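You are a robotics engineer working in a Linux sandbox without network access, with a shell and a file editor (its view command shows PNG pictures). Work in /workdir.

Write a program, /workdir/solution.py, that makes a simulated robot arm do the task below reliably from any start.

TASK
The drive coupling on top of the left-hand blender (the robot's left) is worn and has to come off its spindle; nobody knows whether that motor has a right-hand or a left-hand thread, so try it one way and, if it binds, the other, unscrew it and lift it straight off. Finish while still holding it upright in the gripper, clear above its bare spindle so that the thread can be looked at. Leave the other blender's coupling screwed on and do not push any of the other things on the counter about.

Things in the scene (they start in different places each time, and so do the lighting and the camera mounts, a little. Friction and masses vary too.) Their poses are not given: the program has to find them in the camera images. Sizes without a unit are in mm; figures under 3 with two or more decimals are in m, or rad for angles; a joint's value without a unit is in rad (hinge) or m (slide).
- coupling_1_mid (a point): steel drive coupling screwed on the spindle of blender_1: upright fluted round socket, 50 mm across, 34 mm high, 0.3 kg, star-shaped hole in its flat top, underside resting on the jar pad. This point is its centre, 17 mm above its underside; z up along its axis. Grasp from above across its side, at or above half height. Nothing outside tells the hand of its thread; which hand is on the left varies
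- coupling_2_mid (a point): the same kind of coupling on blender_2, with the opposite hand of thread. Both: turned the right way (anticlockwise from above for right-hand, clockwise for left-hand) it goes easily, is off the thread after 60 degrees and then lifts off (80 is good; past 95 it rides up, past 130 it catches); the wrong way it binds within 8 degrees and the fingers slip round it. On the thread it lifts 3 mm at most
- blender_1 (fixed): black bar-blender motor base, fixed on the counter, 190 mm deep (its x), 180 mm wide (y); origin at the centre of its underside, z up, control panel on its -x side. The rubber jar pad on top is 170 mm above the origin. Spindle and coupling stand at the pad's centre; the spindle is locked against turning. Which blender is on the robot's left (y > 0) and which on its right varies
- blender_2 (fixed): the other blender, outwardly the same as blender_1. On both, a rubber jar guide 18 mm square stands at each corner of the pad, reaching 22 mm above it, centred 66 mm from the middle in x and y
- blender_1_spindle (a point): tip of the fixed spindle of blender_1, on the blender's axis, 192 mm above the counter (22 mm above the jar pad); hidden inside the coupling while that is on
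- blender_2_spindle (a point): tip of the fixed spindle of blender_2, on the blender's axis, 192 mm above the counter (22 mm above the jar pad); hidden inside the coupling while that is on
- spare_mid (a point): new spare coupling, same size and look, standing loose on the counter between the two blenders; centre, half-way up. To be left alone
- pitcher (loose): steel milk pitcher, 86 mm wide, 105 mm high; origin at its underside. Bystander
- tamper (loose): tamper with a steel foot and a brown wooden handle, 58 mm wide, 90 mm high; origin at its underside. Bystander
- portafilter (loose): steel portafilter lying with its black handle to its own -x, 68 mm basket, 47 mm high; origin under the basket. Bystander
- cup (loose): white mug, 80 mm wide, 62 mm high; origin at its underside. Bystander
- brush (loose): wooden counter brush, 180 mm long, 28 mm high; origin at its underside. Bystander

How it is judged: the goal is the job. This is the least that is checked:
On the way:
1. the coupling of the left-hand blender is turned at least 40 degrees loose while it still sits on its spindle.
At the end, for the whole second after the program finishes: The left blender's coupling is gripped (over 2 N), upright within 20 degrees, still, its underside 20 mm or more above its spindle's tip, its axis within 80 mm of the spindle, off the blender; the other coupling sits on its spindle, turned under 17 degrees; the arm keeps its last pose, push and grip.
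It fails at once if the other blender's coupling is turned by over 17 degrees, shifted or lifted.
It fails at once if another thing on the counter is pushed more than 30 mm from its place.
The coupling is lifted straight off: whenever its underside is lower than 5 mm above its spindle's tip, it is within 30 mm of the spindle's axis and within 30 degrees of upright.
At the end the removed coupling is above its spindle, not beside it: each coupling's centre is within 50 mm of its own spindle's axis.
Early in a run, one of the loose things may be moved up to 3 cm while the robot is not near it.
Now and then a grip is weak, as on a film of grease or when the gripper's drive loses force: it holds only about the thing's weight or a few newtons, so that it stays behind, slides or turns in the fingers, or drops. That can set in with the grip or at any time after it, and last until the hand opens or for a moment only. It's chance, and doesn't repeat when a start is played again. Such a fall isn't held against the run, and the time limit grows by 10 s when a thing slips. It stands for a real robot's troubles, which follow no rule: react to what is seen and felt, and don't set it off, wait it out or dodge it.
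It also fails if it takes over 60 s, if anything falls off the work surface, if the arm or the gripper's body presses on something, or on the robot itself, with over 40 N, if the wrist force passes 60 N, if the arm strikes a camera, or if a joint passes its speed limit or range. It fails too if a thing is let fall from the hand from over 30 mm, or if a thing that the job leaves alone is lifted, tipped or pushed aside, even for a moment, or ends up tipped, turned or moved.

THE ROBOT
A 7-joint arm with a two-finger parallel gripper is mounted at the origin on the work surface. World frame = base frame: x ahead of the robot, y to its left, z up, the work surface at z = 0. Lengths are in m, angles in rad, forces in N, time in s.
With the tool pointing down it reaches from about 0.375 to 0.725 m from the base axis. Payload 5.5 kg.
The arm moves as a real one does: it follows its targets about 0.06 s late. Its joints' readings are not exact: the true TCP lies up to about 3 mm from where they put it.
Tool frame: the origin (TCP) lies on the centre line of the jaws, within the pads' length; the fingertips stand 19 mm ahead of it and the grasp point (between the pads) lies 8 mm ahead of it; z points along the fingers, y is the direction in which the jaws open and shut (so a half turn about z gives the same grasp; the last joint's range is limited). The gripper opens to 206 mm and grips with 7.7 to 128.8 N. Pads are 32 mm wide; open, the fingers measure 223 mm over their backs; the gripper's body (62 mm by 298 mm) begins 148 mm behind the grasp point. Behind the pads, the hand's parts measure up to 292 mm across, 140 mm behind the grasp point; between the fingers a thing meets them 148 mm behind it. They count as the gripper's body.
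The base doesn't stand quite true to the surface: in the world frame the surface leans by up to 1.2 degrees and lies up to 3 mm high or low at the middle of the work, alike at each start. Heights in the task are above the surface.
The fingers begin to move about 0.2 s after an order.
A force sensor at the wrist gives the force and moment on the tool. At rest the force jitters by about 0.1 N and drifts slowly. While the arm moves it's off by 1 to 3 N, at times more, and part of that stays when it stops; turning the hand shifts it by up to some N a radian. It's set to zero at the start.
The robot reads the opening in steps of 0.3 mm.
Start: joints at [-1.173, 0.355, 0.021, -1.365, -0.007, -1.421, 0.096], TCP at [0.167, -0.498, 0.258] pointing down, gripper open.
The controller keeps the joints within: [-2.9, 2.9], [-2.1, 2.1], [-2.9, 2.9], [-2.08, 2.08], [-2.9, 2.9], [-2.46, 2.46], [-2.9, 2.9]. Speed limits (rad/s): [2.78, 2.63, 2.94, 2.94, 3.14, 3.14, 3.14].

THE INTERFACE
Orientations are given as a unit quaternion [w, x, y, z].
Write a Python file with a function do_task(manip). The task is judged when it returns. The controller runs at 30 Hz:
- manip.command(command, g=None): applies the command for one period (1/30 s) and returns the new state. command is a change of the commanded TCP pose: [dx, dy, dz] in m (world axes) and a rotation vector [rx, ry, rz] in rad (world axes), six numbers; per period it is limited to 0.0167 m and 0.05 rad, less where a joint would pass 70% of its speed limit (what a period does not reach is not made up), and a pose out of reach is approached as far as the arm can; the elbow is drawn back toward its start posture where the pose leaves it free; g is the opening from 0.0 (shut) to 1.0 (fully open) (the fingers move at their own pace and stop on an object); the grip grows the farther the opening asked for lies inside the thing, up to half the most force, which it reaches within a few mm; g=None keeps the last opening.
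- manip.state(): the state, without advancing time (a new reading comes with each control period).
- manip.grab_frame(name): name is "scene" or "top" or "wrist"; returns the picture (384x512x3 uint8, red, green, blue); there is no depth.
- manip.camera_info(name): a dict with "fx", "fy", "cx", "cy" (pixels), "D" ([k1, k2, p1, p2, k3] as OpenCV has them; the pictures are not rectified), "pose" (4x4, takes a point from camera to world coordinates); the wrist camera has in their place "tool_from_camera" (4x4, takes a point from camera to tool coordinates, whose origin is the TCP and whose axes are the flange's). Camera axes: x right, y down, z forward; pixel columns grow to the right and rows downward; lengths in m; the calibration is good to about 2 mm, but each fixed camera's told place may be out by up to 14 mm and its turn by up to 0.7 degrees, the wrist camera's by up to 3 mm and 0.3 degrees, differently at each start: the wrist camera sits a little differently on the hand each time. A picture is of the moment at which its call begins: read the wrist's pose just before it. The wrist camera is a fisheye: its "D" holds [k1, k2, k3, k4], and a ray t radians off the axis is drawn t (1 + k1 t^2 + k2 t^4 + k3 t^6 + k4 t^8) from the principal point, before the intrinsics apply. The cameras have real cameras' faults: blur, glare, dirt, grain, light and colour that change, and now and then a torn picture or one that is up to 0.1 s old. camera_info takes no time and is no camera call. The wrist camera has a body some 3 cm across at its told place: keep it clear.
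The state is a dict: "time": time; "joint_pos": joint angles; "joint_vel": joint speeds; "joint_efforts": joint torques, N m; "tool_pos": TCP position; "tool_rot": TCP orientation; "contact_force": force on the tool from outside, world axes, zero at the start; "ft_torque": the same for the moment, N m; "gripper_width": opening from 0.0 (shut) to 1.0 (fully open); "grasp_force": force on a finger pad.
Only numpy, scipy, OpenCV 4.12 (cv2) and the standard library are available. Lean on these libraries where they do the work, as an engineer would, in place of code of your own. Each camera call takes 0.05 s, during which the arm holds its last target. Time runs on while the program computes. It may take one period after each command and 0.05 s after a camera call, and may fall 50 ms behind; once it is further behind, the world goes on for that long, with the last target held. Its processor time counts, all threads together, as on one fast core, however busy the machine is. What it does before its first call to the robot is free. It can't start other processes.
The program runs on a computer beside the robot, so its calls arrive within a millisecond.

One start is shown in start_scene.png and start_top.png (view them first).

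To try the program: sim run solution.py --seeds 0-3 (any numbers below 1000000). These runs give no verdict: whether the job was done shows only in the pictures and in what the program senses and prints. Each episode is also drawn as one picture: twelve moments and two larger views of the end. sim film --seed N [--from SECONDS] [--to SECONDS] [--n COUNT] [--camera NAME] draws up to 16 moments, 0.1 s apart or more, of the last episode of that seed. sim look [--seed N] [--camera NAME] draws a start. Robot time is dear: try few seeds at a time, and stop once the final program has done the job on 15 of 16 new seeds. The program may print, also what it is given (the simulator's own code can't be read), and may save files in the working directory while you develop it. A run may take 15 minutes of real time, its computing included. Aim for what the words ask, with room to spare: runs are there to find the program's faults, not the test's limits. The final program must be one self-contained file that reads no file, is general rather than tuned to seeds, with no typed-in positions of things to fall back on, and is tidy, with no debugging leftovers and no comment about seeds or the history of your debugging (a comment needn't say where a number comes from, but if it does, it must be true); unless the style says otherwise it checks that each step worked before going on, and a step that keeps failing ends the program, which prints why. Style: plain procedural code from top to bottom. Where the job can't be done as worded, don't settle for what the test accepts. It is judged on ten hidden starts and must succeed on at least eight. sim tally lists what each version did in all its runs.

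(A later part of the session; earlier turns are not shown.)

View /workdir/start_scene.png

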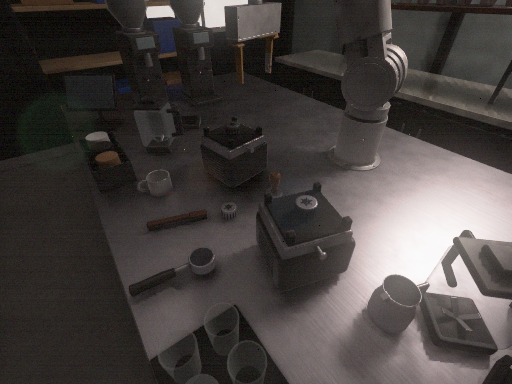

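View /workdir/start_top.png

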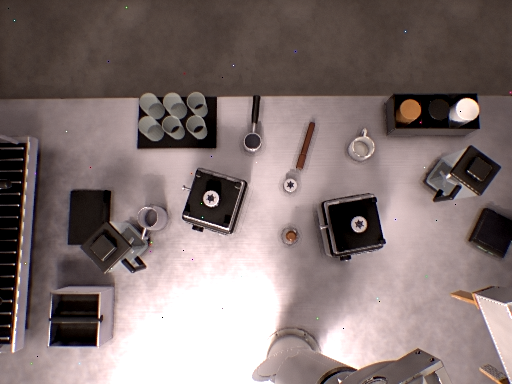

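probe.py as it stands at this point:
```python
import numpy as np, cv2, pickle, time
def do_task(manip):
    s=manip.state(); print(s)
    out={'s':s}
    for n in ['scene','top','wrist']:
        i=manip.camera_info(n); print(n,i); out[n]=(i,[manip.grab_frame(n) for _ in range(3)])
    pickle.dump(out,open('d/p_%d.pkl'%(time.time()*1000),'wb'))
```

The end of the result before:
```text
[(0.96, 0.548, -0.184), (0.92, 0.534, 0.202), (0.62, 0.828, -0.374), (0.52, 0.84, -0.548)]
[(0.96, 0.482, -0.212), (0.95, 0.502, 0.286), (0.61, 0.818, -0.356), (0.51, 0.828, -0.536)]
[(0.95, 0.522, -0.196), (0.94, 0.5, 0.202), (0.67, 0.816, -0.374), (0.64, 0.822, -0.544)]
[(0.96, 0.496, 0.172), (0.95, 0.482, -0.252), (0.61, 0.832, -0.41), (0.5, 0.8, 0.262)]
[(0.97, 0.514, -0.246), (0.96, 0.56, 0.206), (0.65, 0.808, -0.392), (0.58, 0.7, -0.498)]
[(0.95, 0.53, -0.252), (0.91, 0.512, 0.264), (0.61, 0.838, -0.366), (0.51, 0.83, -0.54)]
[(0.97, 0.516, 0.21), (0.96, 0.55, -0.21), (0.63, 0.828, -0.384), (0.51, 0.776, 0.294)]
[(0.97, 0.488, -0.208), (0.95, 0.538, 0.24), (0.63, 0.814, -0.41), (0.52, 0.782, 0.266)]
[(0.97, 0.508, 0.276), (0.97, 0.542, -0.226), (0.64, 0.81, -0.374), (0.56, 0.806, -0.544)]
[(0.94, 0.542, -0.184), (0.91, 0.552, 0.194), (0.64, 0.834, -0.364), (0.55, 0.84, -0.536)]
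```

```bash
cd /workdir; cat > lib.py <<'E'
import numpy as np, cv2, pickle, time
from scipy.spatial.transform import Rotation as Rot
def pose(s):
    return np.array(s['tool_pos']), Rot.from_quat(np.roll(s['tool_rot'],-1))
def down(yaw): return Rot.from_euler('z',yaw)*Rot.from_euler('x',np.pi)
def move(m,p,R,v=0.3,w=1.0):
    for k in range(2):
        p0,R0=pose(m.state()); d=p-p0; r=(R*R0.inv()).as_rotvec()
        n=max(3,int(np.ceil(30*1.57*max(np.linalg.norm(d)/v,np.linalg.norm(r)/w))))
        for a in np.diff((1-np.cos(np.linspace(0,np.pi,n+1)))/2): m.command(np.r_[d*a,r*a])
        for _ in range(6): m.command(np.zeros(6))
        p0,R0=pose(m.state())
        if np.linalg.norm(p-p0)<.0005 and (R*R0.inv()).magnitude()<.004: break
def cam(m,name):
    info=m.camera_info(name); s=m.state(); img=m.grab_frame(name)
    if name=='wrist':
        p,R=pose(s); T=np.eye(4); T[:3,:3]=R.as_matrix(); T[:3,3]=p
        T=T@info['tool_from_camera']
    else: T=info['pose']
    return dict(img=img,T=T,K=np.array([[info['fx'],0,info['cx']],[0,info['fy'],info['cy']],[0,0,1]]),D=np.array(info['D']),fish=name=='wrist',s=s)
def warp(v,c,half,res):
    a=np.arange(-half,half+1)*res; X,Y=np.meshgrid(c[0]+a,c[1]+a)
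    T=np.linalg.inv(v['T']); p=np.stack([X,Y,0*X+c[2]],-1).reshape(-1,1,3)@T[:3,:3].T+T[:3,3]
    f=cv2.fisheye.projectPoints if v['fish'] else cv2.projectPoints
    uv=f(p,np.zeros(3),np.zeros(3),v['K'],v['D'])[0].reshape(*X.shape,2).astype(np.float32)
    return cv2.remap(cv2.cvtColor(v['img'],cv2.COLOR_RGB2GRAY).astype(np.float32),uv,None,cv2.INTER_CUBIC)
def find(v,c,half,res,rad=.05):
    g=warp(v,c,half,res); n=int(rad/res)
    a=np.arange(-n,n+1)*res; r=np.hypot(*np.meshgrid(a,a))
    t=(np.clip((r-.006)/.009,0,1)*(r<.025)).astype(np.float32); t=cv2.GaussianBlur(t,(0,0),.0015/res)
    _,sc,_,(i,j)=cv2.minMaxLoc(cv2.matchTemplate(g,t,cv2.TM_CCOEFF_NORMED))
    return np.array([c[0]+(i+n-half)*res,c[1]+(j+n-half)*res,c[2]]),sc
E
cp lib.py probe.py; cat >> probe.py <<'E'
def do_task(m):
    V=[]
    v=cam(m,'top'); c,sc=find(v,[.55,.3,.204],110,.0025); print(c,sc)
    p,R=pose(m.state()); move(m,np.r_[p[:2],.34],R)
    yaw=np.arctan2(c[1],c[0])
    move(m,np.r_[.5,-.1,.34],down(-.2),v=.4)
    for dx,dy,z,a in [(0,.07,.3,0),(0,-.07,.3,0),(0,0,.3,0),(0,0,.25,0),(0,0,.25,1.57),(0,0,.25,0),(0,0,.25,-1.57),(0,0,.25,0)]:
        move(m,np.r_[c[:2],z]+Rot.from_euler('z',yaw).apply([dx,dy,0]),down(yaw+a))
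        for k in range(2):
            v=cam(m,'wrist'); V.append(v); e,sc=find(v,c,80,.001,.035); print(round(m.state()['time'],2),dx,dy,z,a,e.round(4),round(sc,2),m.state()['contact_force'].round(1),m.state()['ft_torque'].round(2),m.state()['joint_pos'].round(2))
    pickle.dump((c,V),open('d/w_%d.pkl'%(time.time()*1000),'wb'))
E
sim run probe.py --seeds 0,6 || sim run probe.py --seeds 6
```

```text
seed 0: ran (22.92 s)
  peaks (forces smoothed over 0.04 s; joint_speed as a share of its limit): {'wrist_N': 5.4, 'joint_speed': 0.31}
  printed:
    [0.535  0.2025 0.204 ] 0.9131227731704712
    6.03 0 0.07 0.3 0 [0.521  0.1975 0.204 ] 0.95 [-6.9 -4.8 -0.2] [-0.18  0.24  0.08] [ 0.34  0.4   0.36 -1.18 -0.13 -1.59  0.31]
    6.08 0 0.07 0.3 0 [0.521  0.1975 0.204 ] 0.95 [-6.7 -4.8 -0.2] [-0.21  0.23  0.07] [ 0.34  0.4   0.36 -1.18 -0.13 -1.59  0.31]
    7.4 0 -0.07 0.3 0 [0.52   0.1975 0.204 ] 0.95 [-7.  -4.9  0.1] [-0.19  0.25  0.06] [ 0.19  0.42  0.23 -1.14 -0.09 -1.59  0.03]
    7.45 0 -0.07 0.3 0 [0.52   0.1975 0.204 ] 0.95 [-6.7 -5.  -0. ] [-0.21  0.24  0.08] [ 0.19  0.42  0.23 -1.14 -0.09 -1.59  0.03]
    8.37 0 0 0.3 0 [0.52   0.1975 0.204 ] 0.95 [-7.  -5.3 -0.1] [-0.21  0.25  0.07] [ 0.31  0.41  0.2  -1.15 -0.08 -1.58  0.15]
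    8.42 0 0 0.3 0 [0.52   0.1975 0.204 ] 0.95 [-7. -5.  0.] [-0.22  0.26  0.07] [ 0.31  0.41  0.2  -1.15 -0.08 -1.58  0.15]
    9.27 0 0 0.25 0 [0.52   0.1975 0.204 ] 0.95 [-6.7 -4.8  0. ] [-0.19  0.26  0.07] [ 0.35  0.43  0.16 -1.26 -0.07 -1.45  0.13]
    9.32 0 0 0.25 0 [0.52   0.1975 0.204 ] 0.94 [-7.  -4.9 -0.2] [-0.19  0.25  0.06] [ 0.35  0.43  0.15 -1.26 -0.07 -1.45  0.13]
    12.33 0 0 0.25 1.57 [0.525  0.1965 0.204 ] 0.97 [ -2.2 -11.2   0.3] [-0.46  0.14  0.1 ] [ 0.29  0.41  0.25 -1.28 -0.1  -1.45 -1.41]
    12.38 0 0 0.25 1.57 [0.525  0.1965 0.204 ] 0.97 [ -2.4 -11.4  -0.2] [-0.48  0.11  0.11] [ 0.29  0.41  0.24 -1.28 -0.1  -1.45 -1.41]
    15.4 0 0 0.25 0 [0.52   0.1975 0.204 ] 0.94 [-6.8 -4.9  0.1] [-0.2   0.23  0.07] [ 0.46  0.48 -0.03 -1.21  0.01 -1.46  0.07]
    15.45 0 0 0.25 0 [0.52   0.1975 0.204 ] 0.94 [-6.6 -4.6 -0. ] [-0.19  0.24  0.07] [ 0.46  0.48 -0.03 -1.21  0.01 -1.46  0.07]
    18.47 0 0 0.25 -1.57 [0.522  0.2015 0.204 ] 0.96 [-0.1 -0.2 -0.2] [-0.02 -0.01  0.  ] [ 0.51  0.5  -0.12 -1.18  0.06 -1.46  1.61]
    18.52 0 0 0.25 -1.57 [0.522  0.2015 0.204 ] 0.96 [-0.4  0.1  0.1] [0.01 0.   0.  ] [ 0.51  0.5  -0.12 -1.18  0.06 -1.46  1.61]
    21.57 0 0 0.25 0 [0.52   0.1975 0.204 ] 0.95 [-6.7 -4.3 -0.3] [-0.17  0.25  0.08] [ 0.34  0.43  0.16 -1.26 -0.07 -1.45  0.14]
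    21.62 0 0 0.25 0 [0.52   0.1975 0.204 ] 0.95 [-6.9 -4.7 -0.2] [-0.2   0.23  0.07] [ 0.34  0.43  0.16 -1.26 -0.07 -1.45  0.14]
seed 6: ran (22.95 s)
  peaks (forces smoothed over 0.04 s; joint_speed as a share of its limit): {'wrist_N': 5.42, 'joint_speed': 0.31}
  printed:
    [0.51  0.205 0.204] 0.9571047425270081
    6.07 0 0.07 0.3 0 [0.513 0.204 0.204] 0.94 [-4.9 -2.  -0. ] [-0.07  0.15 -0.13] [ 0.36  0.35  0.35 -1.26 -0.11 -1.56  0.31]
    6.12 0 0.07 0.3 0 [0.512 0.204 0.204] 0.95 [-4.8 -2.2 -0.1] [-0.11  0.13 -0.14] [ 0.36  0.35  0.35 -1.25 -0.11 -1.56  0.31]
    7.43 0 -0.07 0.3 0 [0.512 0.205 0.204] 0.96 [-4.4 -1.7  0.2] [-0.08  0.15 -0.14] [ 0.21  0.37  0.2  -1.21 -0.07 -1.56  0.02]
    7.48 0 -0.07 0.3 0 [0.511 0.205 0.204] 0.95 [-4.6 -2.6  0. ] [-0.12  0.16 -0.14] [ 0.21  0.37  0.2  -1.21 -0.07 -1.56  0.02]
    8.4 0 0 0.3 0 [0.512 0.204 0.204] 0.96 [-4.5 -2.  -0. ] [-0.11  0.16 -0.14] [ 0.34  0.36  0.18 -1.23 -0.07 -1.55  0.14]
    8.45 0 0 0.3 0 [0.512 0.204 0.204] 0.94 [-4.5 -2.   0.1] [-0.1   0.15 -0.14] [ 0.34  0.36  0.18 -1.23 -0.07 -1.55  0.14]
    9.3 0 0 0.25 0 [0.512 0.204 0.204] 0.96 [-4.6 -2.3 -0.1] [-0.1   0.15 -0.13] [ 0.38  0.39  0.13 -1.33 -0.05 -1.42  0.13]
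    9.35 0 0 0.25 0 [0.512 0.204 0.204] 0.96 [-4.3 -2.2 -0.4] [-0.11  0.16 -0.13] [ 0.38  0.39  0.13 -1.33 -0.05 -1.42  0.13]
    12.37 0 0 0.25 1.57 [0.515 0.205 0.204] 0.95 [-2.3 -6.8  0.3] [-0.25  0.11 -0.25] [ 0.32  0.36  0.21 -1.35 -0.08 -1.42 -1.42]
    12.42 0 0 0.25 1.57 [0.515 0.204 0.204] 0.95 [-2.9 -6.5  0.1] [-0.27  0.11 -0.25] [ 0.33  0.37  0.21 -1.35 -0.08 -1.42 -1.42]
    15.43 0 0 0.25 0 [0.512 0.204 0.204] 0.96 [-4.5 -1.7 -0.1] [-0.1   0.14 -0.13] [ 0.5   0.43 -0.05 -1.28  0.02 -1.43  0.07]
    15.48 0 0 0.25 0 [0.512 0.204 0.204] 0.95 [-4.8 -1.9 -0.2] [-0.09  0.14 -0.14] [ 0.5   0.43 -0.05 -1.28  0.02 -1.43  0.07]
    18.5 0 0 0.25 -1.57 [0.513 0.207 0.204] 0.9 [-0.4 -0.1  0.5] [-0.02 -0.01 -0.  ] [ 0.56  0.46 -0.15 -1.26  0.06 -1.44  1.6 ]
    18.55 0 0 0.25 -1.57 [0.513 0.207 0.204] 0.91 [-0.   0.2 -0. ] [0.01 0.01 0.01] [ 0.56  0.46 -0.15 -1.26  0.06 -1.44  1.6 ]
    21.6 0 0 0.25 0 [0.512 0.204 0.204] 0.96 [-4.5 -2.1  0.3] [-0.08  0.14 -0.13] [ 0.38  0.39  0.13 -1.33 -0.05 -1.42  0.13]
    21.65 0 0 0.25 0 [0.512 0.204 0.204] 0.95 [-4.6 -2.  -0.1] [-0.09  0.13 -0.14] [ 0.38  0.39  0.13 -1.33 -0.05 -1.42  0.13]
seed 0 drawn, picture: /workdir/pics/film_4_0.png
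seed 6 drawn, picture: /workdir/pics/film_4_6.png
2 run
```

```bash
cd /workdir; python3 -c "
from lib import *
import glob
W=[pickle.load(open(f,'rb')) for f in sorted(glob.glob('d/w_*'))]
rows=[np.hstack([V[i]['img'][...,::-1] for i in (0,6,8)]) for c,V in W]
for c,V in W:
  r=[]
  for i in range(0,16,2):
    e,_=find(V[i],c,80,.001,.035); g=warp(V[i],e,96,.0004)[:192,:192]; r.append(cv2.cvtColor(np.clip(g,0,255).astype(np.uint8),cv2.COLOR_GRAY2BGR))
  rows.append(np.hstack(r))
cv2.imwrite('m.png',np.vstack(rows))
"
```

View /workdir/m.png

View /workdir/pics/film_4_0.png

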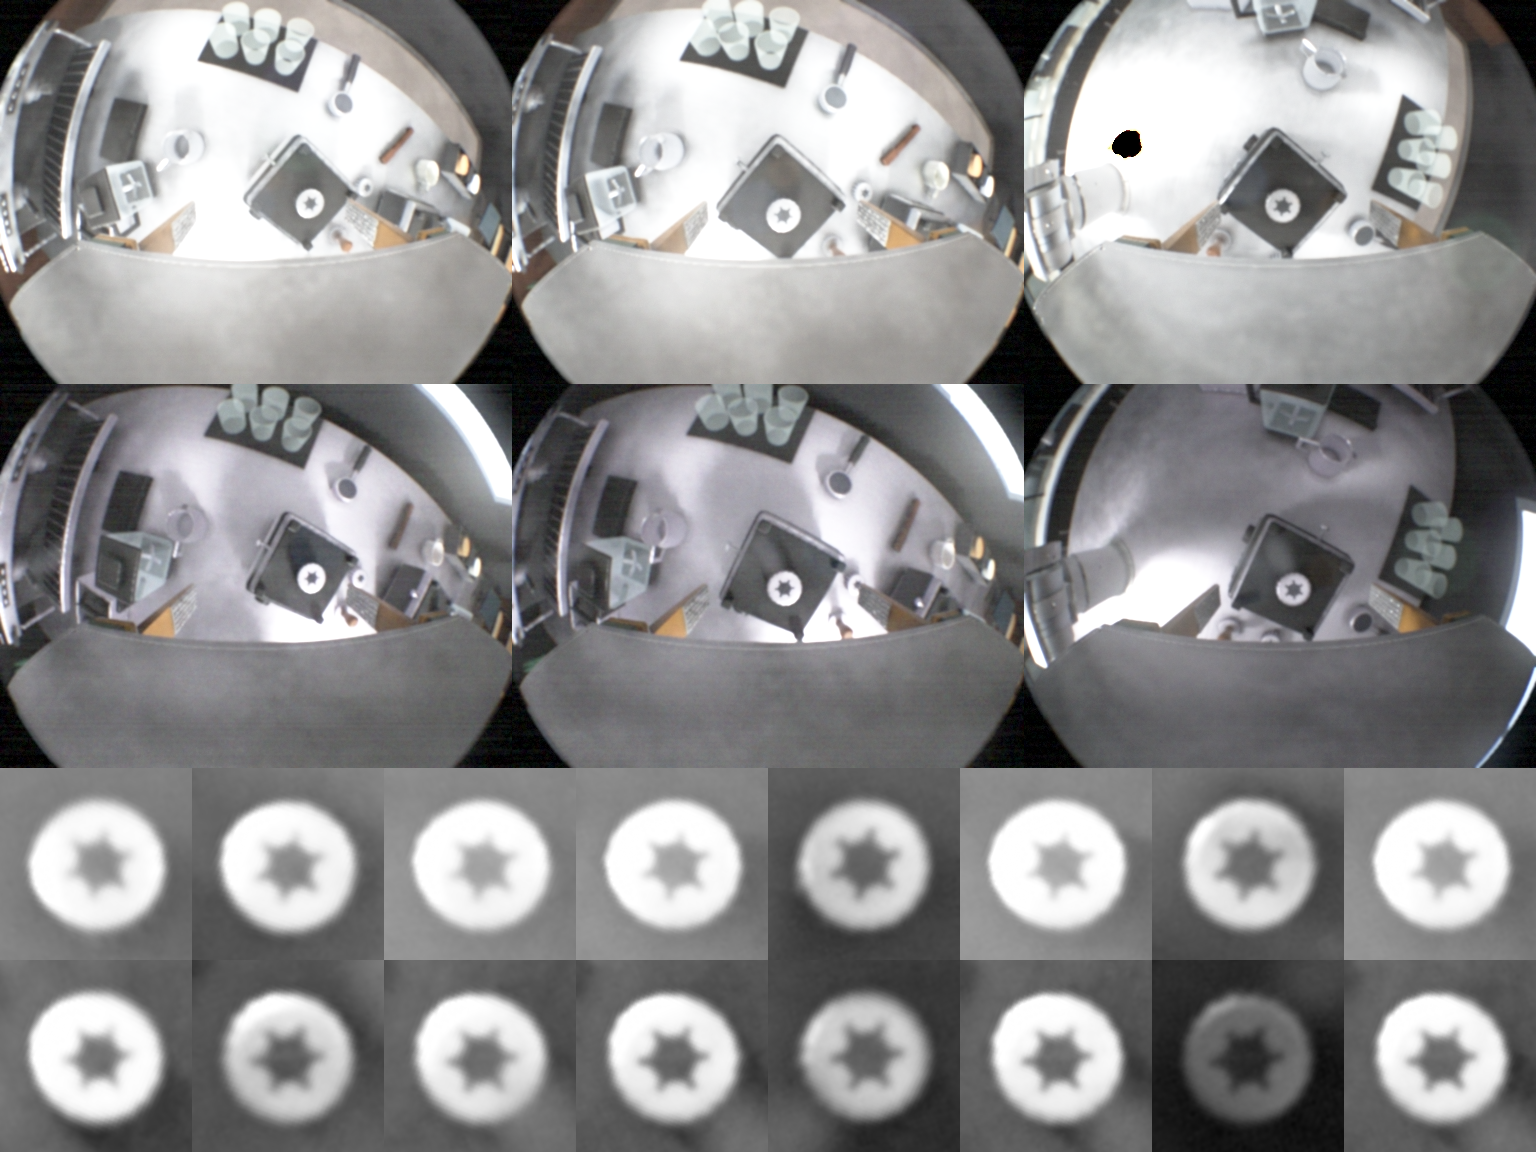

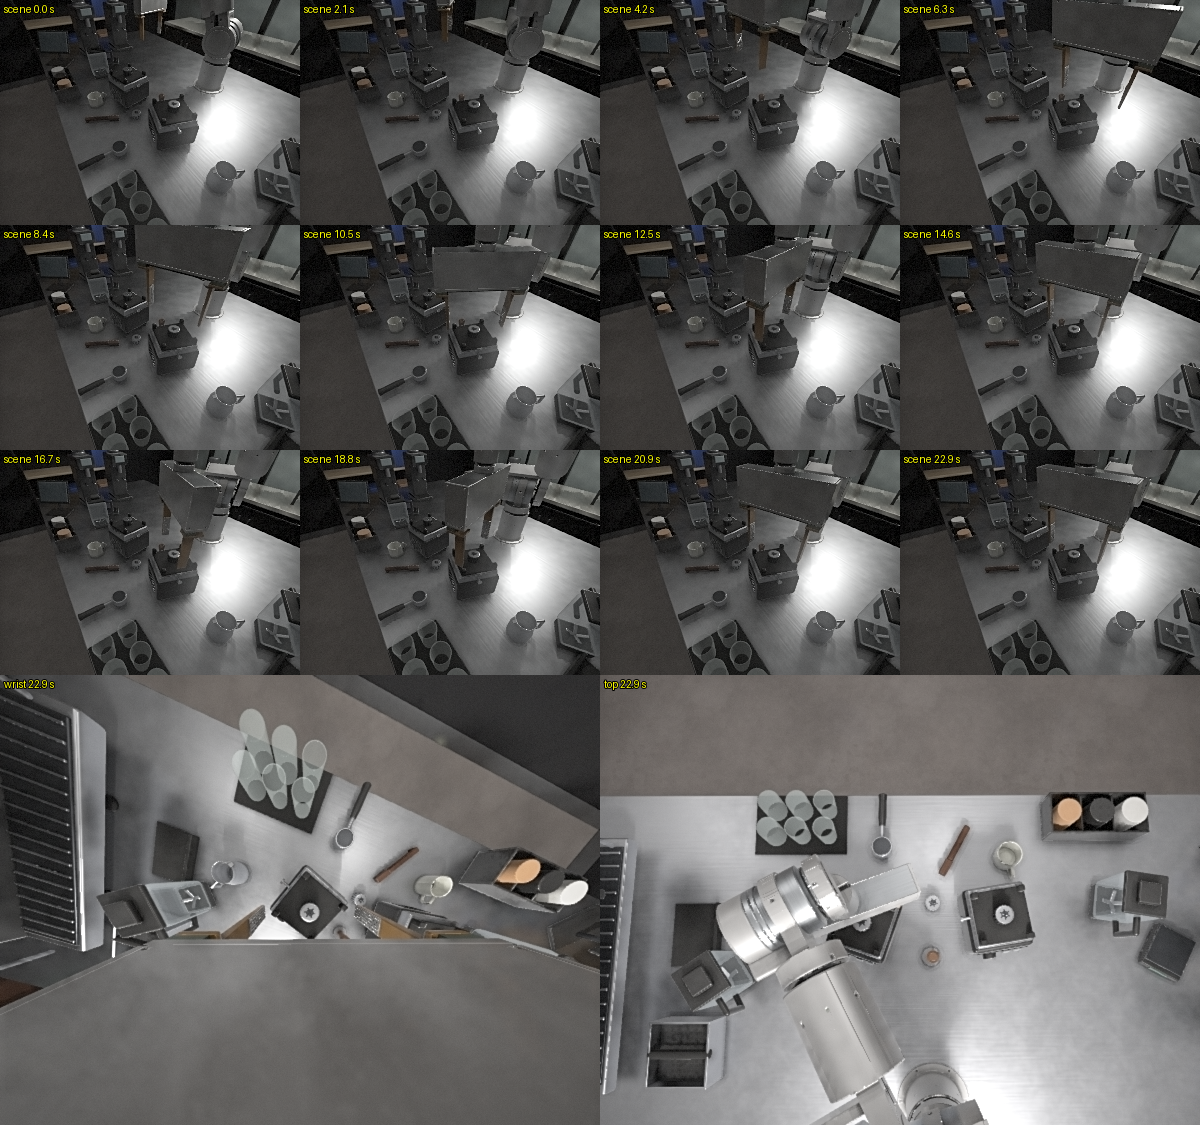

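```bash
cd /workdir; cat >> lib.py <<'E'
def warp2(v,c,half,res):
    T=np.linalg.inv(v['T'])
    o=T[:3,:3]@(np.array(c)-[half*res,half*res,0])+T[:3,3]
    H=np.column_stack([T[:3,0]*res,T[:3,1]*res,o])
    f=cv2.fisheye.initUndistortRectifyMap if v['fish'] else cv2.initUndistortRectifyMap
    mx,my=f(v['K'],v['D'],np.eye(3),np.linalg.inv(H),(2*half+1,)*2,cv2.CV_32FC1)
    return cv2.remap(cv2.cvtColor(v['img'],cv2.COLOR_RGB2GRAY).astype(np.float32),mx,my,cv2.INTER_CUBIC)
def star(v,c,search=.02):
    res=.0004; n=40; half=n+int(search/res)
    g=warp2(v,c,half,res); a=np.arange(-n,n+1)*res; X,Y=np.meshgrid(a,a); r=np.hypot(X,Y)
    t=np.clip((r-.007)/.009,0,1).astype(np.float32)
    _,sc,_,(i,j)=cv2.minMaxLoc(cv2.matchTemplate(g,t,cv2.TM_CCOEFF_NORMED))
    P=g[j:j+2*n+1,i:i+2*n+1]; k=(r>.009)&(r<.015)
    d=P[k].mean()-P[k]; h=np.mean(d*np.exp(6j*np.arctan2(Y,X)[k]))
    return np.array([c[0]+(i+n-half)*res,c[1]+(j+n-half)*res,c[2]]),sc,np.degrees(np.angle(h))/6,abs(h)*1.414/d.std()
E
python3 -c "
from lib import *
import glob
W=[pickle.load(open(f,'rb')) for f in sorted(glob.glob('d/w_*'))]
for c,V in W:
  for v in V:
    t=time.time();e,sc,a,q=star(v,c,.035); print(e.round(4),round(sc,2),round(a,1),round(q,2),round(time.time()-t,3))
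"
```

```text
[0.5226 0.1977 0.204 ] 0.94 -18.7 0.48 0.008
[0.5222 0.1977 0.204 ] 0.94 -18.9 0.51 0.003
[0.521  0.1989 0.204 ] 0.94 -18.8 0.51 0.003
[0.521  0.1989 0.204 ] 0.94 -19.2 0.52 0.003
[0.5214 0.1989 0.204 ] 0.93 -19.2 0.5 0.003
[0.5214 0.1989 0.204 ] 0.93 -19.0 0.51 0.003
[0.5214 0.1981 0.204 ] 0.91 -19.0 0.56 0.003
[0.5218 0.1985 0.204 ] 0.91 -18.9 0.53 0.003
[0.5246 0.1973 0.204 ] 0.94 -19.1 0.53 0.003
[0.5246 0.1969 0.204 ] 0.93 -19.0 0.56 0.003
[0.5218 0.1981 0.204 ] 0.9 -18.8 0.54 0.003
[0.5218 0.1981 0.204 ] 0.9 -18.9 0.54 0.002
[0.523  0.2013 0.204 ] 0.94 -19.0 0.56 0.002
[0.523  0.2013 0.204 ] 0.94 -18.8 0.56 0.003
[0.5218 0.1981 0.204 ] 0.92 -19.1 0.54 0.003
[0.5218 0.1981 0.204 ] 0.92 -18.7 0.55 0.003
[0.5136 0.2046 0.204 ] 0.92 -4.5 0.49 0.003
[0.5136 0.205  0.204 ] 0.93 -4.3 0.48 0.003
[0.5116 0.2066 0.204 ] 0.95 -4.7 0.53 0.003
[0.512  0.2066 0.204 ] 0.95 -4.8 0.52 0.003
[0.5128 0.2058 0.204 ] 0.93 -4.5 0.51 0.003
[0.5128 0.2062 0.204 ] 0.93 -4.4 0.49 0.003
[0.5128 0.2054 0.204 ] 0.93 -4.7 0.58 0.003
[0.5128 0.2054 0.204 ] 0.92 -4.7 0.57 0.003
[0.516 0.205 0.204] 0.93 -4.7 0.63 0.003
[0.5156 0.2054 0.204 ] 0.91 -4.9 0.58 0.003
[0.5124 0.2054 0.204 ] 0.93 -4.8 0.57 0.003
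[0.5128 0.2054 0.204 ] 0.93 -4.8 0.56 0.003
[0.5124 0.2082 0.204 ] 0.94 -4.8 0.59 0.003
[0.5124 0.2082 0.204 ] 0.95 -4.8 0.59 0.003
[0.5124 0.2054 0.204 ] 0.93 -4.5 0.56 0.003
[0.5128 0.2058 0.204 ] 0.93 -4.7 0.56 0.003
```

```bash
cd /workdir; cp lib.py probe.py; cat >> probe.py <<'E'
def do_task(m):
    V=[];L=[]
    v=cam(m,'top'); c,sc=find(v,[.55,.3,.204],110,.0025)
    p,R=pose(m.state()); move(m,np.r_[p[:2],.32],R)
    yaw=np.arctan2(c[1],c[0])
    m.command(np.zeros(6),.45)
    move(m,np.r_[.5,-.1,.32],down(-.6),v=.4)
    E=[];O=[];A=[];B=[]
    for dy,z,a in [(0,.26,-1.57),(0,.26,1.57),(.07,.26,0),(-.07,.26,0)]:
        move(m,np.r_[c[:2],z]+Rot.from_euler('z',yaw).apply([0,dy,0]),down(yaw+a),w=1.4)
        if dy: pass
        v=cam(m,'wrist'); V.append(v); e,sc,an,q=star(v,c,.035); print(round(m.state()['time'],2),e.round(4),sc,an,q); E.append(e);O.append(v['T'][:3,3])
        s=m.state(); A.append(np.hstack([np.eye(3),pose(s)[1].as_matrix()])); B.append(s['contact_force'])
    fb=np.linalg.lstsq(np.vstack(A),np.hstack(B),rcond=1e-2)[0]; print('res',(np.vstack(A)@fb-np.hstack(B)).round(1))
    sl=[(e-o)[:2]/(e-o)[2] for e,o in zip(E,O)]
    dz=np.linalg.lstsq((sl[2]-sl[3])[:,None],(E[3]-E[2])[:2],rcond=None)[0][0]
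    c=np.r_[(E[0][:2]+E[1][:2]+dz*(sl[0]+sl[1]))/2,.204+dz]; print('c',c)
    move(m,np.r_[c[:2],.25],down(yaw)); move(m,c+[0,0,-.011+.008],down(yaw),v=.1)
    tz0=m.state()['ft_torque'][2]
    def step(d=np.zeros(6),g=None,ax=(1,1,1)):
        s=m.state(); p,R=pose(s); F=s['contact_force']-fb[:3]-R.apply(fb[3:])
        u=np.clip((F-np.clip(F,-2,2))*1e-5,-3e-4,3e-4)*ax
        L.append(np.r_[s['time'],(p-c)*1e3,np.degrees(R.as_euler('zyx')[0]*-1-yaw),F,s['ft_torque'],s['grasp_force'],s['gripper_width']*206])
        return m.command(d+np.r_[u,0,0,0],g)
    def look(dz=0):
        for _ in range(4): step()
        v=cam(m,'wrist'); V.append(v); e,sc,an,q=star(v,c+[0,0,dz],.01); print(round(m.state()['time'],2),((e-c)*1e3).round(1),round(sc,2),round(an,1),round(q,2),m.state()['ft_torque'][2]-tz0); return an
    a0=look()
    for _ in range(40): step(g=.15)
    look()
    def turn(deg):
        for a in np.diff((1-np.cos(np.linspace(0,np.pi,15)))/2): step(np.r_[0,0,0,0,0,np.radians(deg)*a])
        return look()
    a1=turn(16); d=(a1-a0+20)%60-20
    if d>10:
        for _ in range(4): turn(16)
    else:
        for _ in range(int(5)): turn(-(80+d)/5)
    for _ in range(30):
        s=step(np.r_[0,0,.0018,0,0,0],ax=(1,1,0))
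        if s['contact_force'][2]<-20: break
    look(.054)
    pickle.dump((c,V,np.array(L)),open('d/g_%d.pkl'%(time.time()*1000),'wb'))
E
sim run probe.py --seeds 1-2
```

```text
seed 1: ran (23.8 s)
  peaks (forces smoothed over 0.04 s; joint_speed as a share of its limit): {'wrist_N': 18.72, 'joint_speed': 0.45}
  printed:
    6.1 [0.5129 0.2695 0.204 ] 0.9246127009391785 -2.618020728719666 0.5668383476395716
    10.18 [0.5113 0.2635 0.204 ] 0.946710467338562 -3.409952827715492 0.5631603932647935
    12.5 [0.5065 0.2639 0.204 ] 0.7666030526161194 -1.2009299768931272 0.05238343334745566
    13.82 [0.5065 0.2703 0.204 ] 0.7704972624778748 -6.466679282058159 0.20923562393541037
    res [ 0.1  0.  -0.1 -0.   0.1 -0.1  0.2 -0.2 -0.2 -0.2  0.1  0.4]
    c [0.51174398 0.26735842 0.21555134]
    15.9 [-2.8  2.4  0. ] 0.73 -4.5 0.28 0.0021390159972317774
    17.42 [-2.4  3.2  0. ] 0.76 -2.5 0.25 -0.0027070724909760563
    18.07 [-3.2  2.8  0. ] 0.65 0.6 0.12 -3.135708621466782
    18.72 [-2.4  1.6  0. ] 0.76 -8.9 0.25 0.027852401740585397
    19.37 [3.2 2.8 0. ] 0.82 -27.7 0.4 0.09743898438112217
    20.02 [6.  3.2 0. ] 0.68 14.8 0.17 0.09165169237129533
    20.67 [6.4 1.6 0. ] 0.58 0.1 0.12 0.04539568397753563
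    21.32 [ 2.8 -0.4  0. ] 0.62 -18.7 0.46 0.03379009683251177
    22.5 [ 2.4  0.8 54. ] 0.64 -18.5 0.49 -0.06007279426961315
seed 2: ran (23.05 s)
  peaks (forces smoothed over 0.04 s; joint_speed as a share of its limit): {'wrist_N': 13.31, 'joint_speed': 0.46}
  printed:
    5.7 [0.4863 0.2039 0.204 ] 0.8466981649398804 -15.741147433769214 0.45200337596604867
    9.78 [0.4879 0.1991 0.204 ] 0.9176580309867859 -16.18030893471129 0.561891041702958
    12.1 [0.4887 0.1995 0.204 ] 0.5602801442146301 9.48447442380383 0.10610599409044653
    13.42 [0.4847 0.1971 0.204 ] 0.592933177947998 -6.397518188190603 0.16638304755286645
    res [-0.  -0.  -0.2  0.  -0.   0.  -0.2 -0.   0.1  0.2  0.   0. ]
    c [0.48706069 0.20147859 0.20297978]
    15.8 [-2.4 -2.4  0. ] 0.88 -16.2 0.53 0.0019694394051274072
    17.32 [-2.  -2.8  0. ] 0.84 -16.3 0.52 0.005972187207470422
    17.97 [-0.8 -0.8  0. ] 0.81 -0.2 0.5 0.004229527839363922
    18.62 [-1.2 -1.6  0. ] 0.83 15.4 0.39 -0.01736432444034354
    19.27 [-0.4 -1.6  0. ] 0.86 -29.4 0.43 -0.022503324065618512
    19.92 [ 0.8 -2.4  0. ] 0.91 -12.5 0.57 -0.04477431318565964
    20.57 [ 1.2 -3.6  0. ] 0.87 3.3 0.45 0.012555687970310809
    21.75 [ 2.  -3.6 54. ] 0.87 3.7 0.42 0.031870055426359484
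seed 1 drawn, picture: /workdir/pics/film_6_1.png
seed 2 drawn, picture: /workdir/pics/film_6_2.png
2 run
```

```bash
cd /workdir; python3 -c "
from lib import *
import glob
np.set_printoptions(linewidth=200,suppress=True,precision=2)
W=[pickle.load(open(f,'rb')) for f in sorted(glob.glob('d/g_*'))]
rows=[np.hstack([V[i]['img'][...,::-1] for i in (2,3,6)]) for c,V,L in W]
for c,V,L in W:
  r=[]
  for i in range(16):
    g=warp2(V[min(i,len(V)-1)],c,96,.0005)[:192,:192]; r.append(cv2.cvtColor(np.clip(g,0,255).astype(np.uint8),cv2.COLOR_GRAY2BGR))
  rows+= [np.hstack(r[:8]),np.hstack(r[8:])]
  print(L[::3])
cv2.imwrite('m.png',np.vstack(rows))
"
```

View /workdir/m.png

```text
[[15.62 -1.42  0.61 -5.08  0.1  -0.04 -0.13  0.26 -0.04 -0.01 -0.    0.   92.83]
 [15.72 -0.93  0.85 -4.02  0.1   0.27 -0.25  0.17 -0.04 -0.   -0.01  0.   92.83]
 [15.87 -0.08  1.3  -2.68  0.1  -0.18  0.39  0.26 -0.04 -0.   -0.    0.   92.83]
 [15.97  0.13  1.21 -2.39  0.08  0.15 -0.14 -0.04 -0.03 -0.    0.    0.   92.83]
 [16.07  0.37  0.69 -2.32  0.02 -0.05  0.01  0.12 -0.06  0.   -0.01  0.   84.  ]
 [16.17  0.56  0.23 -2.29 -0.04 -0.1  -0.21 -0.06 -0.06 -0.   -0.01  0.   60.73]
 [16.27  0.65  0.04 -2.26 -0.06 -0.92  2.48 -1.58  0.77  0.32 -0.01 64.4  49.49]
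 [16.37  0.67  0.   -2.25 -0.07 -1.24  2.94 -1.79  0.9   0.39 -0.01 64.4  49.49]
 [16.47  0.68 -0.03 -2.25 -0.07 -1.49  3.19 -2.58  1.    0.43 -0.01 64.4  49.49]
 [16.57  0.69 -0.06 -2.24 -0.08 -1.52  3.89 -2.7   1.18  0.52 -0.01 64.4  49.49]
 [16.67  0.7  -0.09 -2.23 -0.08 -1.88  4.36 -3.07  1.3   0.58 -0.01 64.4  49.49]
 [16.77  0.71 -0.09 -2.22 -0.11 -1.8   3.96 -2.74  1.19  0.6  -0.01 64.4  49.49]
 [16.87  0.68  0.12 -2.27 -0.11 -0.86  0.12 -1.2   0.1   0.24 -0.   64.39 49.49]
 [16.97  0.69  0.19 -2.28 -0.11 -1.28 -1.18  1.34 -0.35  0.39 -0.01 64.4  49.49]
 [17.07  0.71  0.25 -2.28 -0.11 -0.98 -2.13  2.86 -0.79  0.26 -0.   64.4  49.49]
 [17.17  0.71  0.33 -2.29 -0.11 -0.45 -3.61  4.22 -1.15  0.05 -0.   64.4  49.49]
 [17.32  0.61  0.87 -2.2  -0.07 -0.05  0.04 -2.21 -0.04  0.01  0.   64.39 49.49]
 [17.42  0.56  1.28 -2.18  0.37 -0.04 -0.15 -2.41 -0.09  0.02 -0.03 64.4  49.49]
 [17.52  1.25  2.25 -1.56  3.51 -3.7  -1.13 -6.48 -0.47  1.15 -0.03 64.39 49.49]
 [17.62  1.21  2.5  -1.42  8.48 -4.54 -3.43 -4.7  -0.99  1.38 -0.02 64.38 49.49]
 [17.72  1.    2.45 -1.31 13.18 -1.14 -1.52 -6.03 -0.42  0.27  0.01 64.39 49.49]
 [17.82  0.92  2.46 -1.18 15.55 -0.16 -0.45 -6.76 -0.19  0.07  0.01 64.39 49.49]
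 [17.97  0.79  2.14 -1.32 15.93  0.22 -0.05 -3.14 -0.03 -0.03 -0.   64.39 49.49]
 [18.07  0.55  1.62 -1.65 16.53  0.08  0.06 -1.73 -0.04  0.01 -0.01 64.4  49.49]
 [18.17  0.44  0.24 -2.32 19.55 -0.5   6.22  4.69  2.09  0.33 -0.12 64.4  49.49]
 [18.27  0.47  0.54 -2.25 24.52 -0.41  1.74 -1.83  0.45  0.12  0.01 64.39 49.49]
 [18.37  0.29  0.79 -2.29 29.26  1.32  0.77  2.4   0.34 -0.28 -0.03 64.4  49.49]
 [18.47  0.18  0.72 -2.28 31.63  0.56  1.45  0.21  0.34 -0.13 -0.   64.4  49.49]
 [18.62  0.19  0.68 -2.28 32.    0.45  0.69 -0.13  0.26 -0.19 -0.02 64.4  49.49]
 [18.72  0.37  0.76 -2.28 32.6   0.26  0.67  0.34  0.15  0.01 -0.03 64.4  49.49]
 [18.82  0.62  0.69 -2.33 35.57 -0.34  3.85  7.2   1.1   0.33 -0.11 64.41 49.49]
 [18.92  0.8   0.78 -2.32 40.49  0.07  3.82  3.79  1.15  0.08 -0.08 64.4  49.49]
 [19.02  0.68  1.12 -2.32 45.24  0.79  2.53  3.97  0.73 -0.12 -0.06 64.4  49.49]
 [19.12  0.58  1.16 -2.31 47.61  0.05  3.38  3.02  1.07  0.09 -0.04 64.4  49.49]
 [19.27  0.59  1.08 -2.31 48.   -1.15  5.14  2.52  1.56  0.41 -0.03 64.4  49.49]
 [19.37  0.62  0.8  -2.3  48.55 -3.54  8.33  1.39  2.52  1.17 -0.08 64.4  49.49]
 [19.47  0.61  0.87 -2.32 51.56 -3.26  6.38  3.48  1.92  1.14 -0.07 64.4  49.49]
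 [19.57  0.71  1.24 -2.34 56.47 -2.51  3.12  5.54  1.02  0.89 -0.07 64.4  49.49]
 [19.67  0.74  1.47 -2.3  61.23  0.82  1.5   3.12  0.56 -0.07 -0.03 64.4  49.49]
 [19.77  0.71  1.37 -2.3  63.6   0.21  2.09  2.27  0.74  0.12 -0.02 64.4  49.49]
 [19.92  0.74  1.09 -2.28 63.99 -4.14  8.79  0.26  2.59  1.24 -0.05 64.4  49.49]
 [20.02  0.67  0.97 -2.27 64.57 -5.22  9.26 -0.9   2.81  1.48 -0.05 64.4  49.49]
 [20.12  0.6   1.05 -2.28 67.58 -7.95  9.9   0.22  2.97  2.5  -0.08 64.4  49.49]
 [20.22  0.5   1.76 -2.33 72.47 -4.36  2.32  4.57  0.65  1.46 -0.07 64.4  49.49]
 [20.32  0.39  2.15 -2.31 77.2  -1.85  1.22  4.09  0.42  0.68 -0.03 64.4  49.49]
 [20.42  0.34  2.14 -2.29 79.6  -1.09  0.56  1.24  0.33  0.32 -0.01 64.4  49.49]
 [20.57  0.4   1.47 -2.26 79.97 -4.95  3.7  -1.3   1.18  1.52  0.01 64.4  49.49]
 [20.67 -0.45  0.32 -1.73 79.98 -2.37 11.7  -4.32  3.47  0.72 -0.02 64.39 49.49]
 [20.77 -1.11  0.1   2.28 80.01 -2.81  7.93 -3.89  2.28  0.92  0.01 64.39 49.49]
 [20.87 -0.21 -0.15  8.38 79.99 -5.29  2.22 -3.39  0.88  1.6   0.03 64.4  49.49]
 [20.97 -0.07 -0.74 14.07 79.95  1.04  0.1  -2.16  0.17 -0.15  0.03 64.39 49.49]
 [21.07  0.12 -0.69 20.2  79.9  -0.05  0.21 -2.04 -0.06 -0.02  0.02 64.39 49.49]
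 [21.17  0.18  0.34 26.58 79.89 -0.11 -0.03 -1.84 -0.04 -0.04  0.02 64.4  49.49]
 [21.27  0.18  1.31 32.58 79.93 -0.24  0.45 -2.34 -0.03 -0.03  0.03 64.4  49.49]
 [21.37 -0.1   1.81 38.14 79.96 -0.25  0.27 -2.28 -0.04 -0.02  0.02 64.4  49.49]
 [21.47 -0.32  2.   43.54 79.97 -0.37 -0.21 -2.27 -0.04 -0.03  0.03 64.39 49.49]
 [21.57 -0.36  2.07 48.99 79.97 -0.18 -0.38 -2.49 -0.04 -0.02  0.03 64.4  49.49]
 [21.67  0.65  2.68 53.16 79.97 -0.2   0.21 -0.3  -0.03 -0.06  0.02 64.4  49.49]]
[[ 15.72  -1.34   1.2   -4.06   0.14   0.22  -0.05  -0.23  -0.    -0.01   0.1    0.    92.83]
 [ 15.82  -0.76   1.1   -3.74   0.1    0.07  -0.12  -0.35   0.02  -0.01   0.1    0.    92.83]
 [ 15.97   0.03  -0.01  -3.49  -0.03  -0.21  -0.17  -0.1   -0.     0.01   0.1    0.    92.83]
 [ 16.07   0.48  -0.59  -2.87  -0.11  -0.32  -0.36  -0.23  -0.01  -0.     0.1    0.    92.83]
 [ 16.17   0.82  -0.94  -2.25  -0.15   0.04  -0.14   0.14  -0.01  -0.     0.1    0.    84.  ]
 [ 16.27   0.97  -1.08  -1.93  -0.17  -0.1   -0.35   0.02  -0.04  -0.     0.1    0.    60.73]
 [ 16.37   0.83  -0.5   -1.9   -0.12   0.39  -2.5    0.6   -0.74  -0.21   0.1   64.4   48.96]
 [ 16.47   0.72  -0.02  -1.9   -0.1    0.58  -2.46   0.4   -0.76  -0.22   0.09  64.4   48.96]
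 [ 16.57   0.63   0.35  -1.88  -0.09   0.28  -2.2   -0.05  -0.68  -0.21   0.09  64.4   48.96]
 [ 16.67   0.53   0.68  -1.88  -0.08   0.46  -1.99  -0.41  -0.61  -0.19   0.09  64.4   48.96]
 [ 16.77   0.48   0.93  -1.86  -0.07  -0.2   -1.42  -1.05  -0.41  -0.04   0.08  64.4   48.96]
 [ 16.87   0.57   0.96  -1.83  -0.05  -0.08  -0.41  -2.87  -0.04   0.06   0.09  64.4   48.96]
 [ 16.97   0.7    0.9   -1.79  -0.04  -0.26  -0.46  -2.77  -0.04   0.07   0.1   64.4   48.96]
 [ 17.07   0.86   0.7   -1.72  -0.04  -0.5   -0.4   -3.13  -0.04   0.07   0.1   64.4   48.96]
 [ 17.17   1.01   0.55  -1.63  -0.05  -0.43  -0.55  -3.    -0.05   0.08   0.1   64.4   48.96]
 [ 17.27   1.1    0.5   -1.57  -0.05  -0.34  -0.41  -3.07  -0.07   0.12   0.09  64.4   48.96]
 [ 17.42   1.25   0.53  -1.53  -0.06  -1.07  -0.64  -3.18  -0.21   0.29   0.1   64.4   48.96]
 [ 17.52   1.35   0.42  -1.62   0.37  -0.39  -0.43  -3.03  -0.11   0.22   0.07  64.4   48.96]
 [ 17.62   1.43   0.22  -1.83   3.52  -0.31  -0.05  -3.28  -0.03   0.01   0.1   64.39  48.96]
 [ 17.72   1.28   0.33  -1.87   8.    -5.17  -3.53   3.44  -1.18   1.49  -2.45  64.42  48.96]
 [ 17.82   1.38   0.44  -1.83  12.68   5.25   3.32  -9.34   0.83  -1.17  -2.35  64.42  48.96]
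 [ 17.92   1.17   0.25  -1.86  15.02  -6.37  -2.25   5.21  -0.64   2.07  -2.93  64.4   48.96]
 [ 18.07   1.14   0.23  -1.84  15.45  -4.97   1.28   1.18   0.44   1.55  -3.04  64.4   48.96]
 [ 18.17   1.14   0.2   -1.83  15.17  -5.84   6.13  -1.14   2.     1.84  -2.21  64.4   48.96]
 [ 18.27   0.81  -0.19  -1.53  12.32   0.16   8.48  -3.88   2.65   0.07   0.02  64.39  48.96]
 [ 18.37   0.51  -1.    -0.96   7.07   0.77   3.08 -18.55   1.06  -0.04   0.09  64.39  48.96]
 [ 18.47   0.45  -1.63  -1.17   2.04  -5.86   3.7   -3.89   1.22   1.78   0.14  64.4   48.96]
 [ 18.57   0.59  -1.42  -1.18  -0.47  -5.95   3.05  -3.46   1.     1.73   0.12  64.4   48.96]
 [ 18.72   0.58  -1.33  -1.15  -0.83  -3.95   2.2   -3.58   0.71   1.29   0.13  64.4   48.96]
 [ 18.82   0.59  -1.08  -1.35  -1.52  -1.    -0.15  -2.82   0.1    0.29   0.12  64.4   48.96]
 [ 18.92   0.88  -0.76  -1.74  -4.86  -1.61   0.02  -2.92   0.12   0.51   0.12  64.39  48.96]
 [ 19.02   1.19  -0.73  -1.85 -10.17  -5.83   0.32   1.66   0.2    1.73   0.18  64.39  48.96]
 [ 19.12   1.25  -0.51  -1.87 -15.14  -9.03  -0.4    4.14   0.04   2.6    0.24  64.4   48.96]
 [ 19.22   1.16  -0.46  -1.86 -17.64  -6.78  -0.45   3.28   0.02   2.09   0.2   64.4   48.96]
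 [ 19.37   1.13  -0.41  -1.85 -18.03  -5.95  -0.93   2.02  -0.12   1.83   0.2   64.4   48.96]
 [ 19.47   1.12  -0.42  -1.85 -18.64  -6.63  -0.92   2.43  -0.11   1.97   0.23  64.4   48.96]
 [ 19.57   0.86  -0.28  -1.83 -21.84   0.19  -1.03  -0.35  -0.31  -0.02   0.14  64.39  48.96]
 [ 19.67   0.93  -0.57  -1.73 -27.16  -2.91  -0.62  -2.79  -0.03   0.61   0.09  64.39  48.96]
 [ 19.77   1.24  -0.63  -1.82 -32.18  -6.51  -0.91   2.52  -0.15   2.11   0.16  64.4   48.96]
 [ 19.87   1.31  -0.48  -1.84 -34.68  -7.35  -2.16   4.57  -0.71   2.3    0.21  64.4   48.96]
 [ 20.02   1.27  -0.39  -1.84 -35.1   -5.47  -5.39   5.2   -1.78   1.68   0.19  64.4   48.96]
 [ 20.12   1.26  -0.28  -1.84 -35.71  -5.35  -3.35   5.88  -1.25   1.56   0.26  64.4   48.96]
 [ 20.22   1.16  -0.29  -1.79 -38.88  -5.12  -2.22   2.41  -0.97   1.5    0.2   64.39  48.96]
 [ 20.32   0.86  -0.29  -1.64 -44.16  -2.6   -1.58  -3.34  -0.42   0.78   0.07  64.39  48.96]
 [ 20.42   1.04  -0.62  -1.62 -49.21  -4.45  -0.14  -2.86  -0.09   1.53   0.08  64.4   48.96]
 [ 20.52   1.05  -0.6   -1.71 -51.72  -4.73  -1.7    0.98  -0.64   1.51   0.11  64.4   48.96]
 [ 20.67   0.89   0.03  -1.77 -52.14  -0.32  -8.05   7.28  -2.64   0.26   0.14  64.4   48.96]
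 [ 20.77   0.8    0.32  -1.8  -52.68   0.93  -7.02   9.37  -2.32  -0.13   0.24  64.4   48.96]
 [ 20.87   0.83   0.15  -1.71 -55.88  -0.45  -3.37   1.59  -0.89   0.14   0.13  64.39  48.96]
 [ 20.97   0.64  -0.08  -1.39 -61.15  -1.06  -1.4   -3.15  -0.36   0.34   0.05  64.39  48.96]
 [ 21.07   0.82  -0.71  -1.32 -66.21  -3.21  -0.63  -2.61  -0.04   1.     0.04  64.4   48.96]
 [ 21.17   0.79  -0.71  -1.52 -68.75  -2.42   0.88  -3.32   0.12   0.78   0.04  64.4   48.96]
 [ 21.32   0.05   0.37  -1.66 -69.13   3.41  -6.6    8.69  -2.09  -0.98   0.13  64.4   48.96]
 [ 21.42  -1.34   0.82  -1.47 -69.08   5.08  -2.1   -5.7   -0.84  -1.75   0.04  64.4   48.96]
 [ 21.52  -1.74   0.58   1.67 -69.05   7.7   -2.8   -5.52  -0.84  -2.42   0.02  64.4   48.96]
 [ 21.62  -1.57   1.     7.2  -69.04   4.77  -3.07  -4.24  -0.84  -1.6    0.03  64.4   48.96]
 [ 21.72  -1.59   1.16  12.87 -69.04   3.9   -2.19  -3.17  -0.57  -1.17   0.02  64.4   48.96]
 [ 21.82  -2.61   1.25  18.62 -69.03  -0.12   0.12  -2.67   0.03   0.05   0.04  64.4   48.96]
 [ 21.92  -2.29   1.07  25.16 -69.02  -0.5   -0.23  -2.82   0.    -0.     0.03  64.4   48.96]
 [ 22.02  -1.6    0.66  31.75 -69.05  -0.12  -0.11  -3.14   0.     0.     0.03  64.4   48.96]
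 [ 22.12  -1.2    0.21  37.77 -69.1    0.45   0.18  -3.31  -0.01  -0.     0.04  64.4   48.96]
 [ 22.22  -1.09  -0.05  43.31 -69.12   0.44  -0.1   -2.75  -0.    -0.01   0.04  64.4   48.96]
 [ 22.32  -1.08  -0.15  48.71 -69.12   0.47  -0.79  -3.01  -0.     0.     0.04  64.4   48.96]
 [ 22.42  -0.1    0.45  52.86 -69.11   0.45  -0.17  -1.83   0.02  -0.04   0.03  64.4   48.96]]
```

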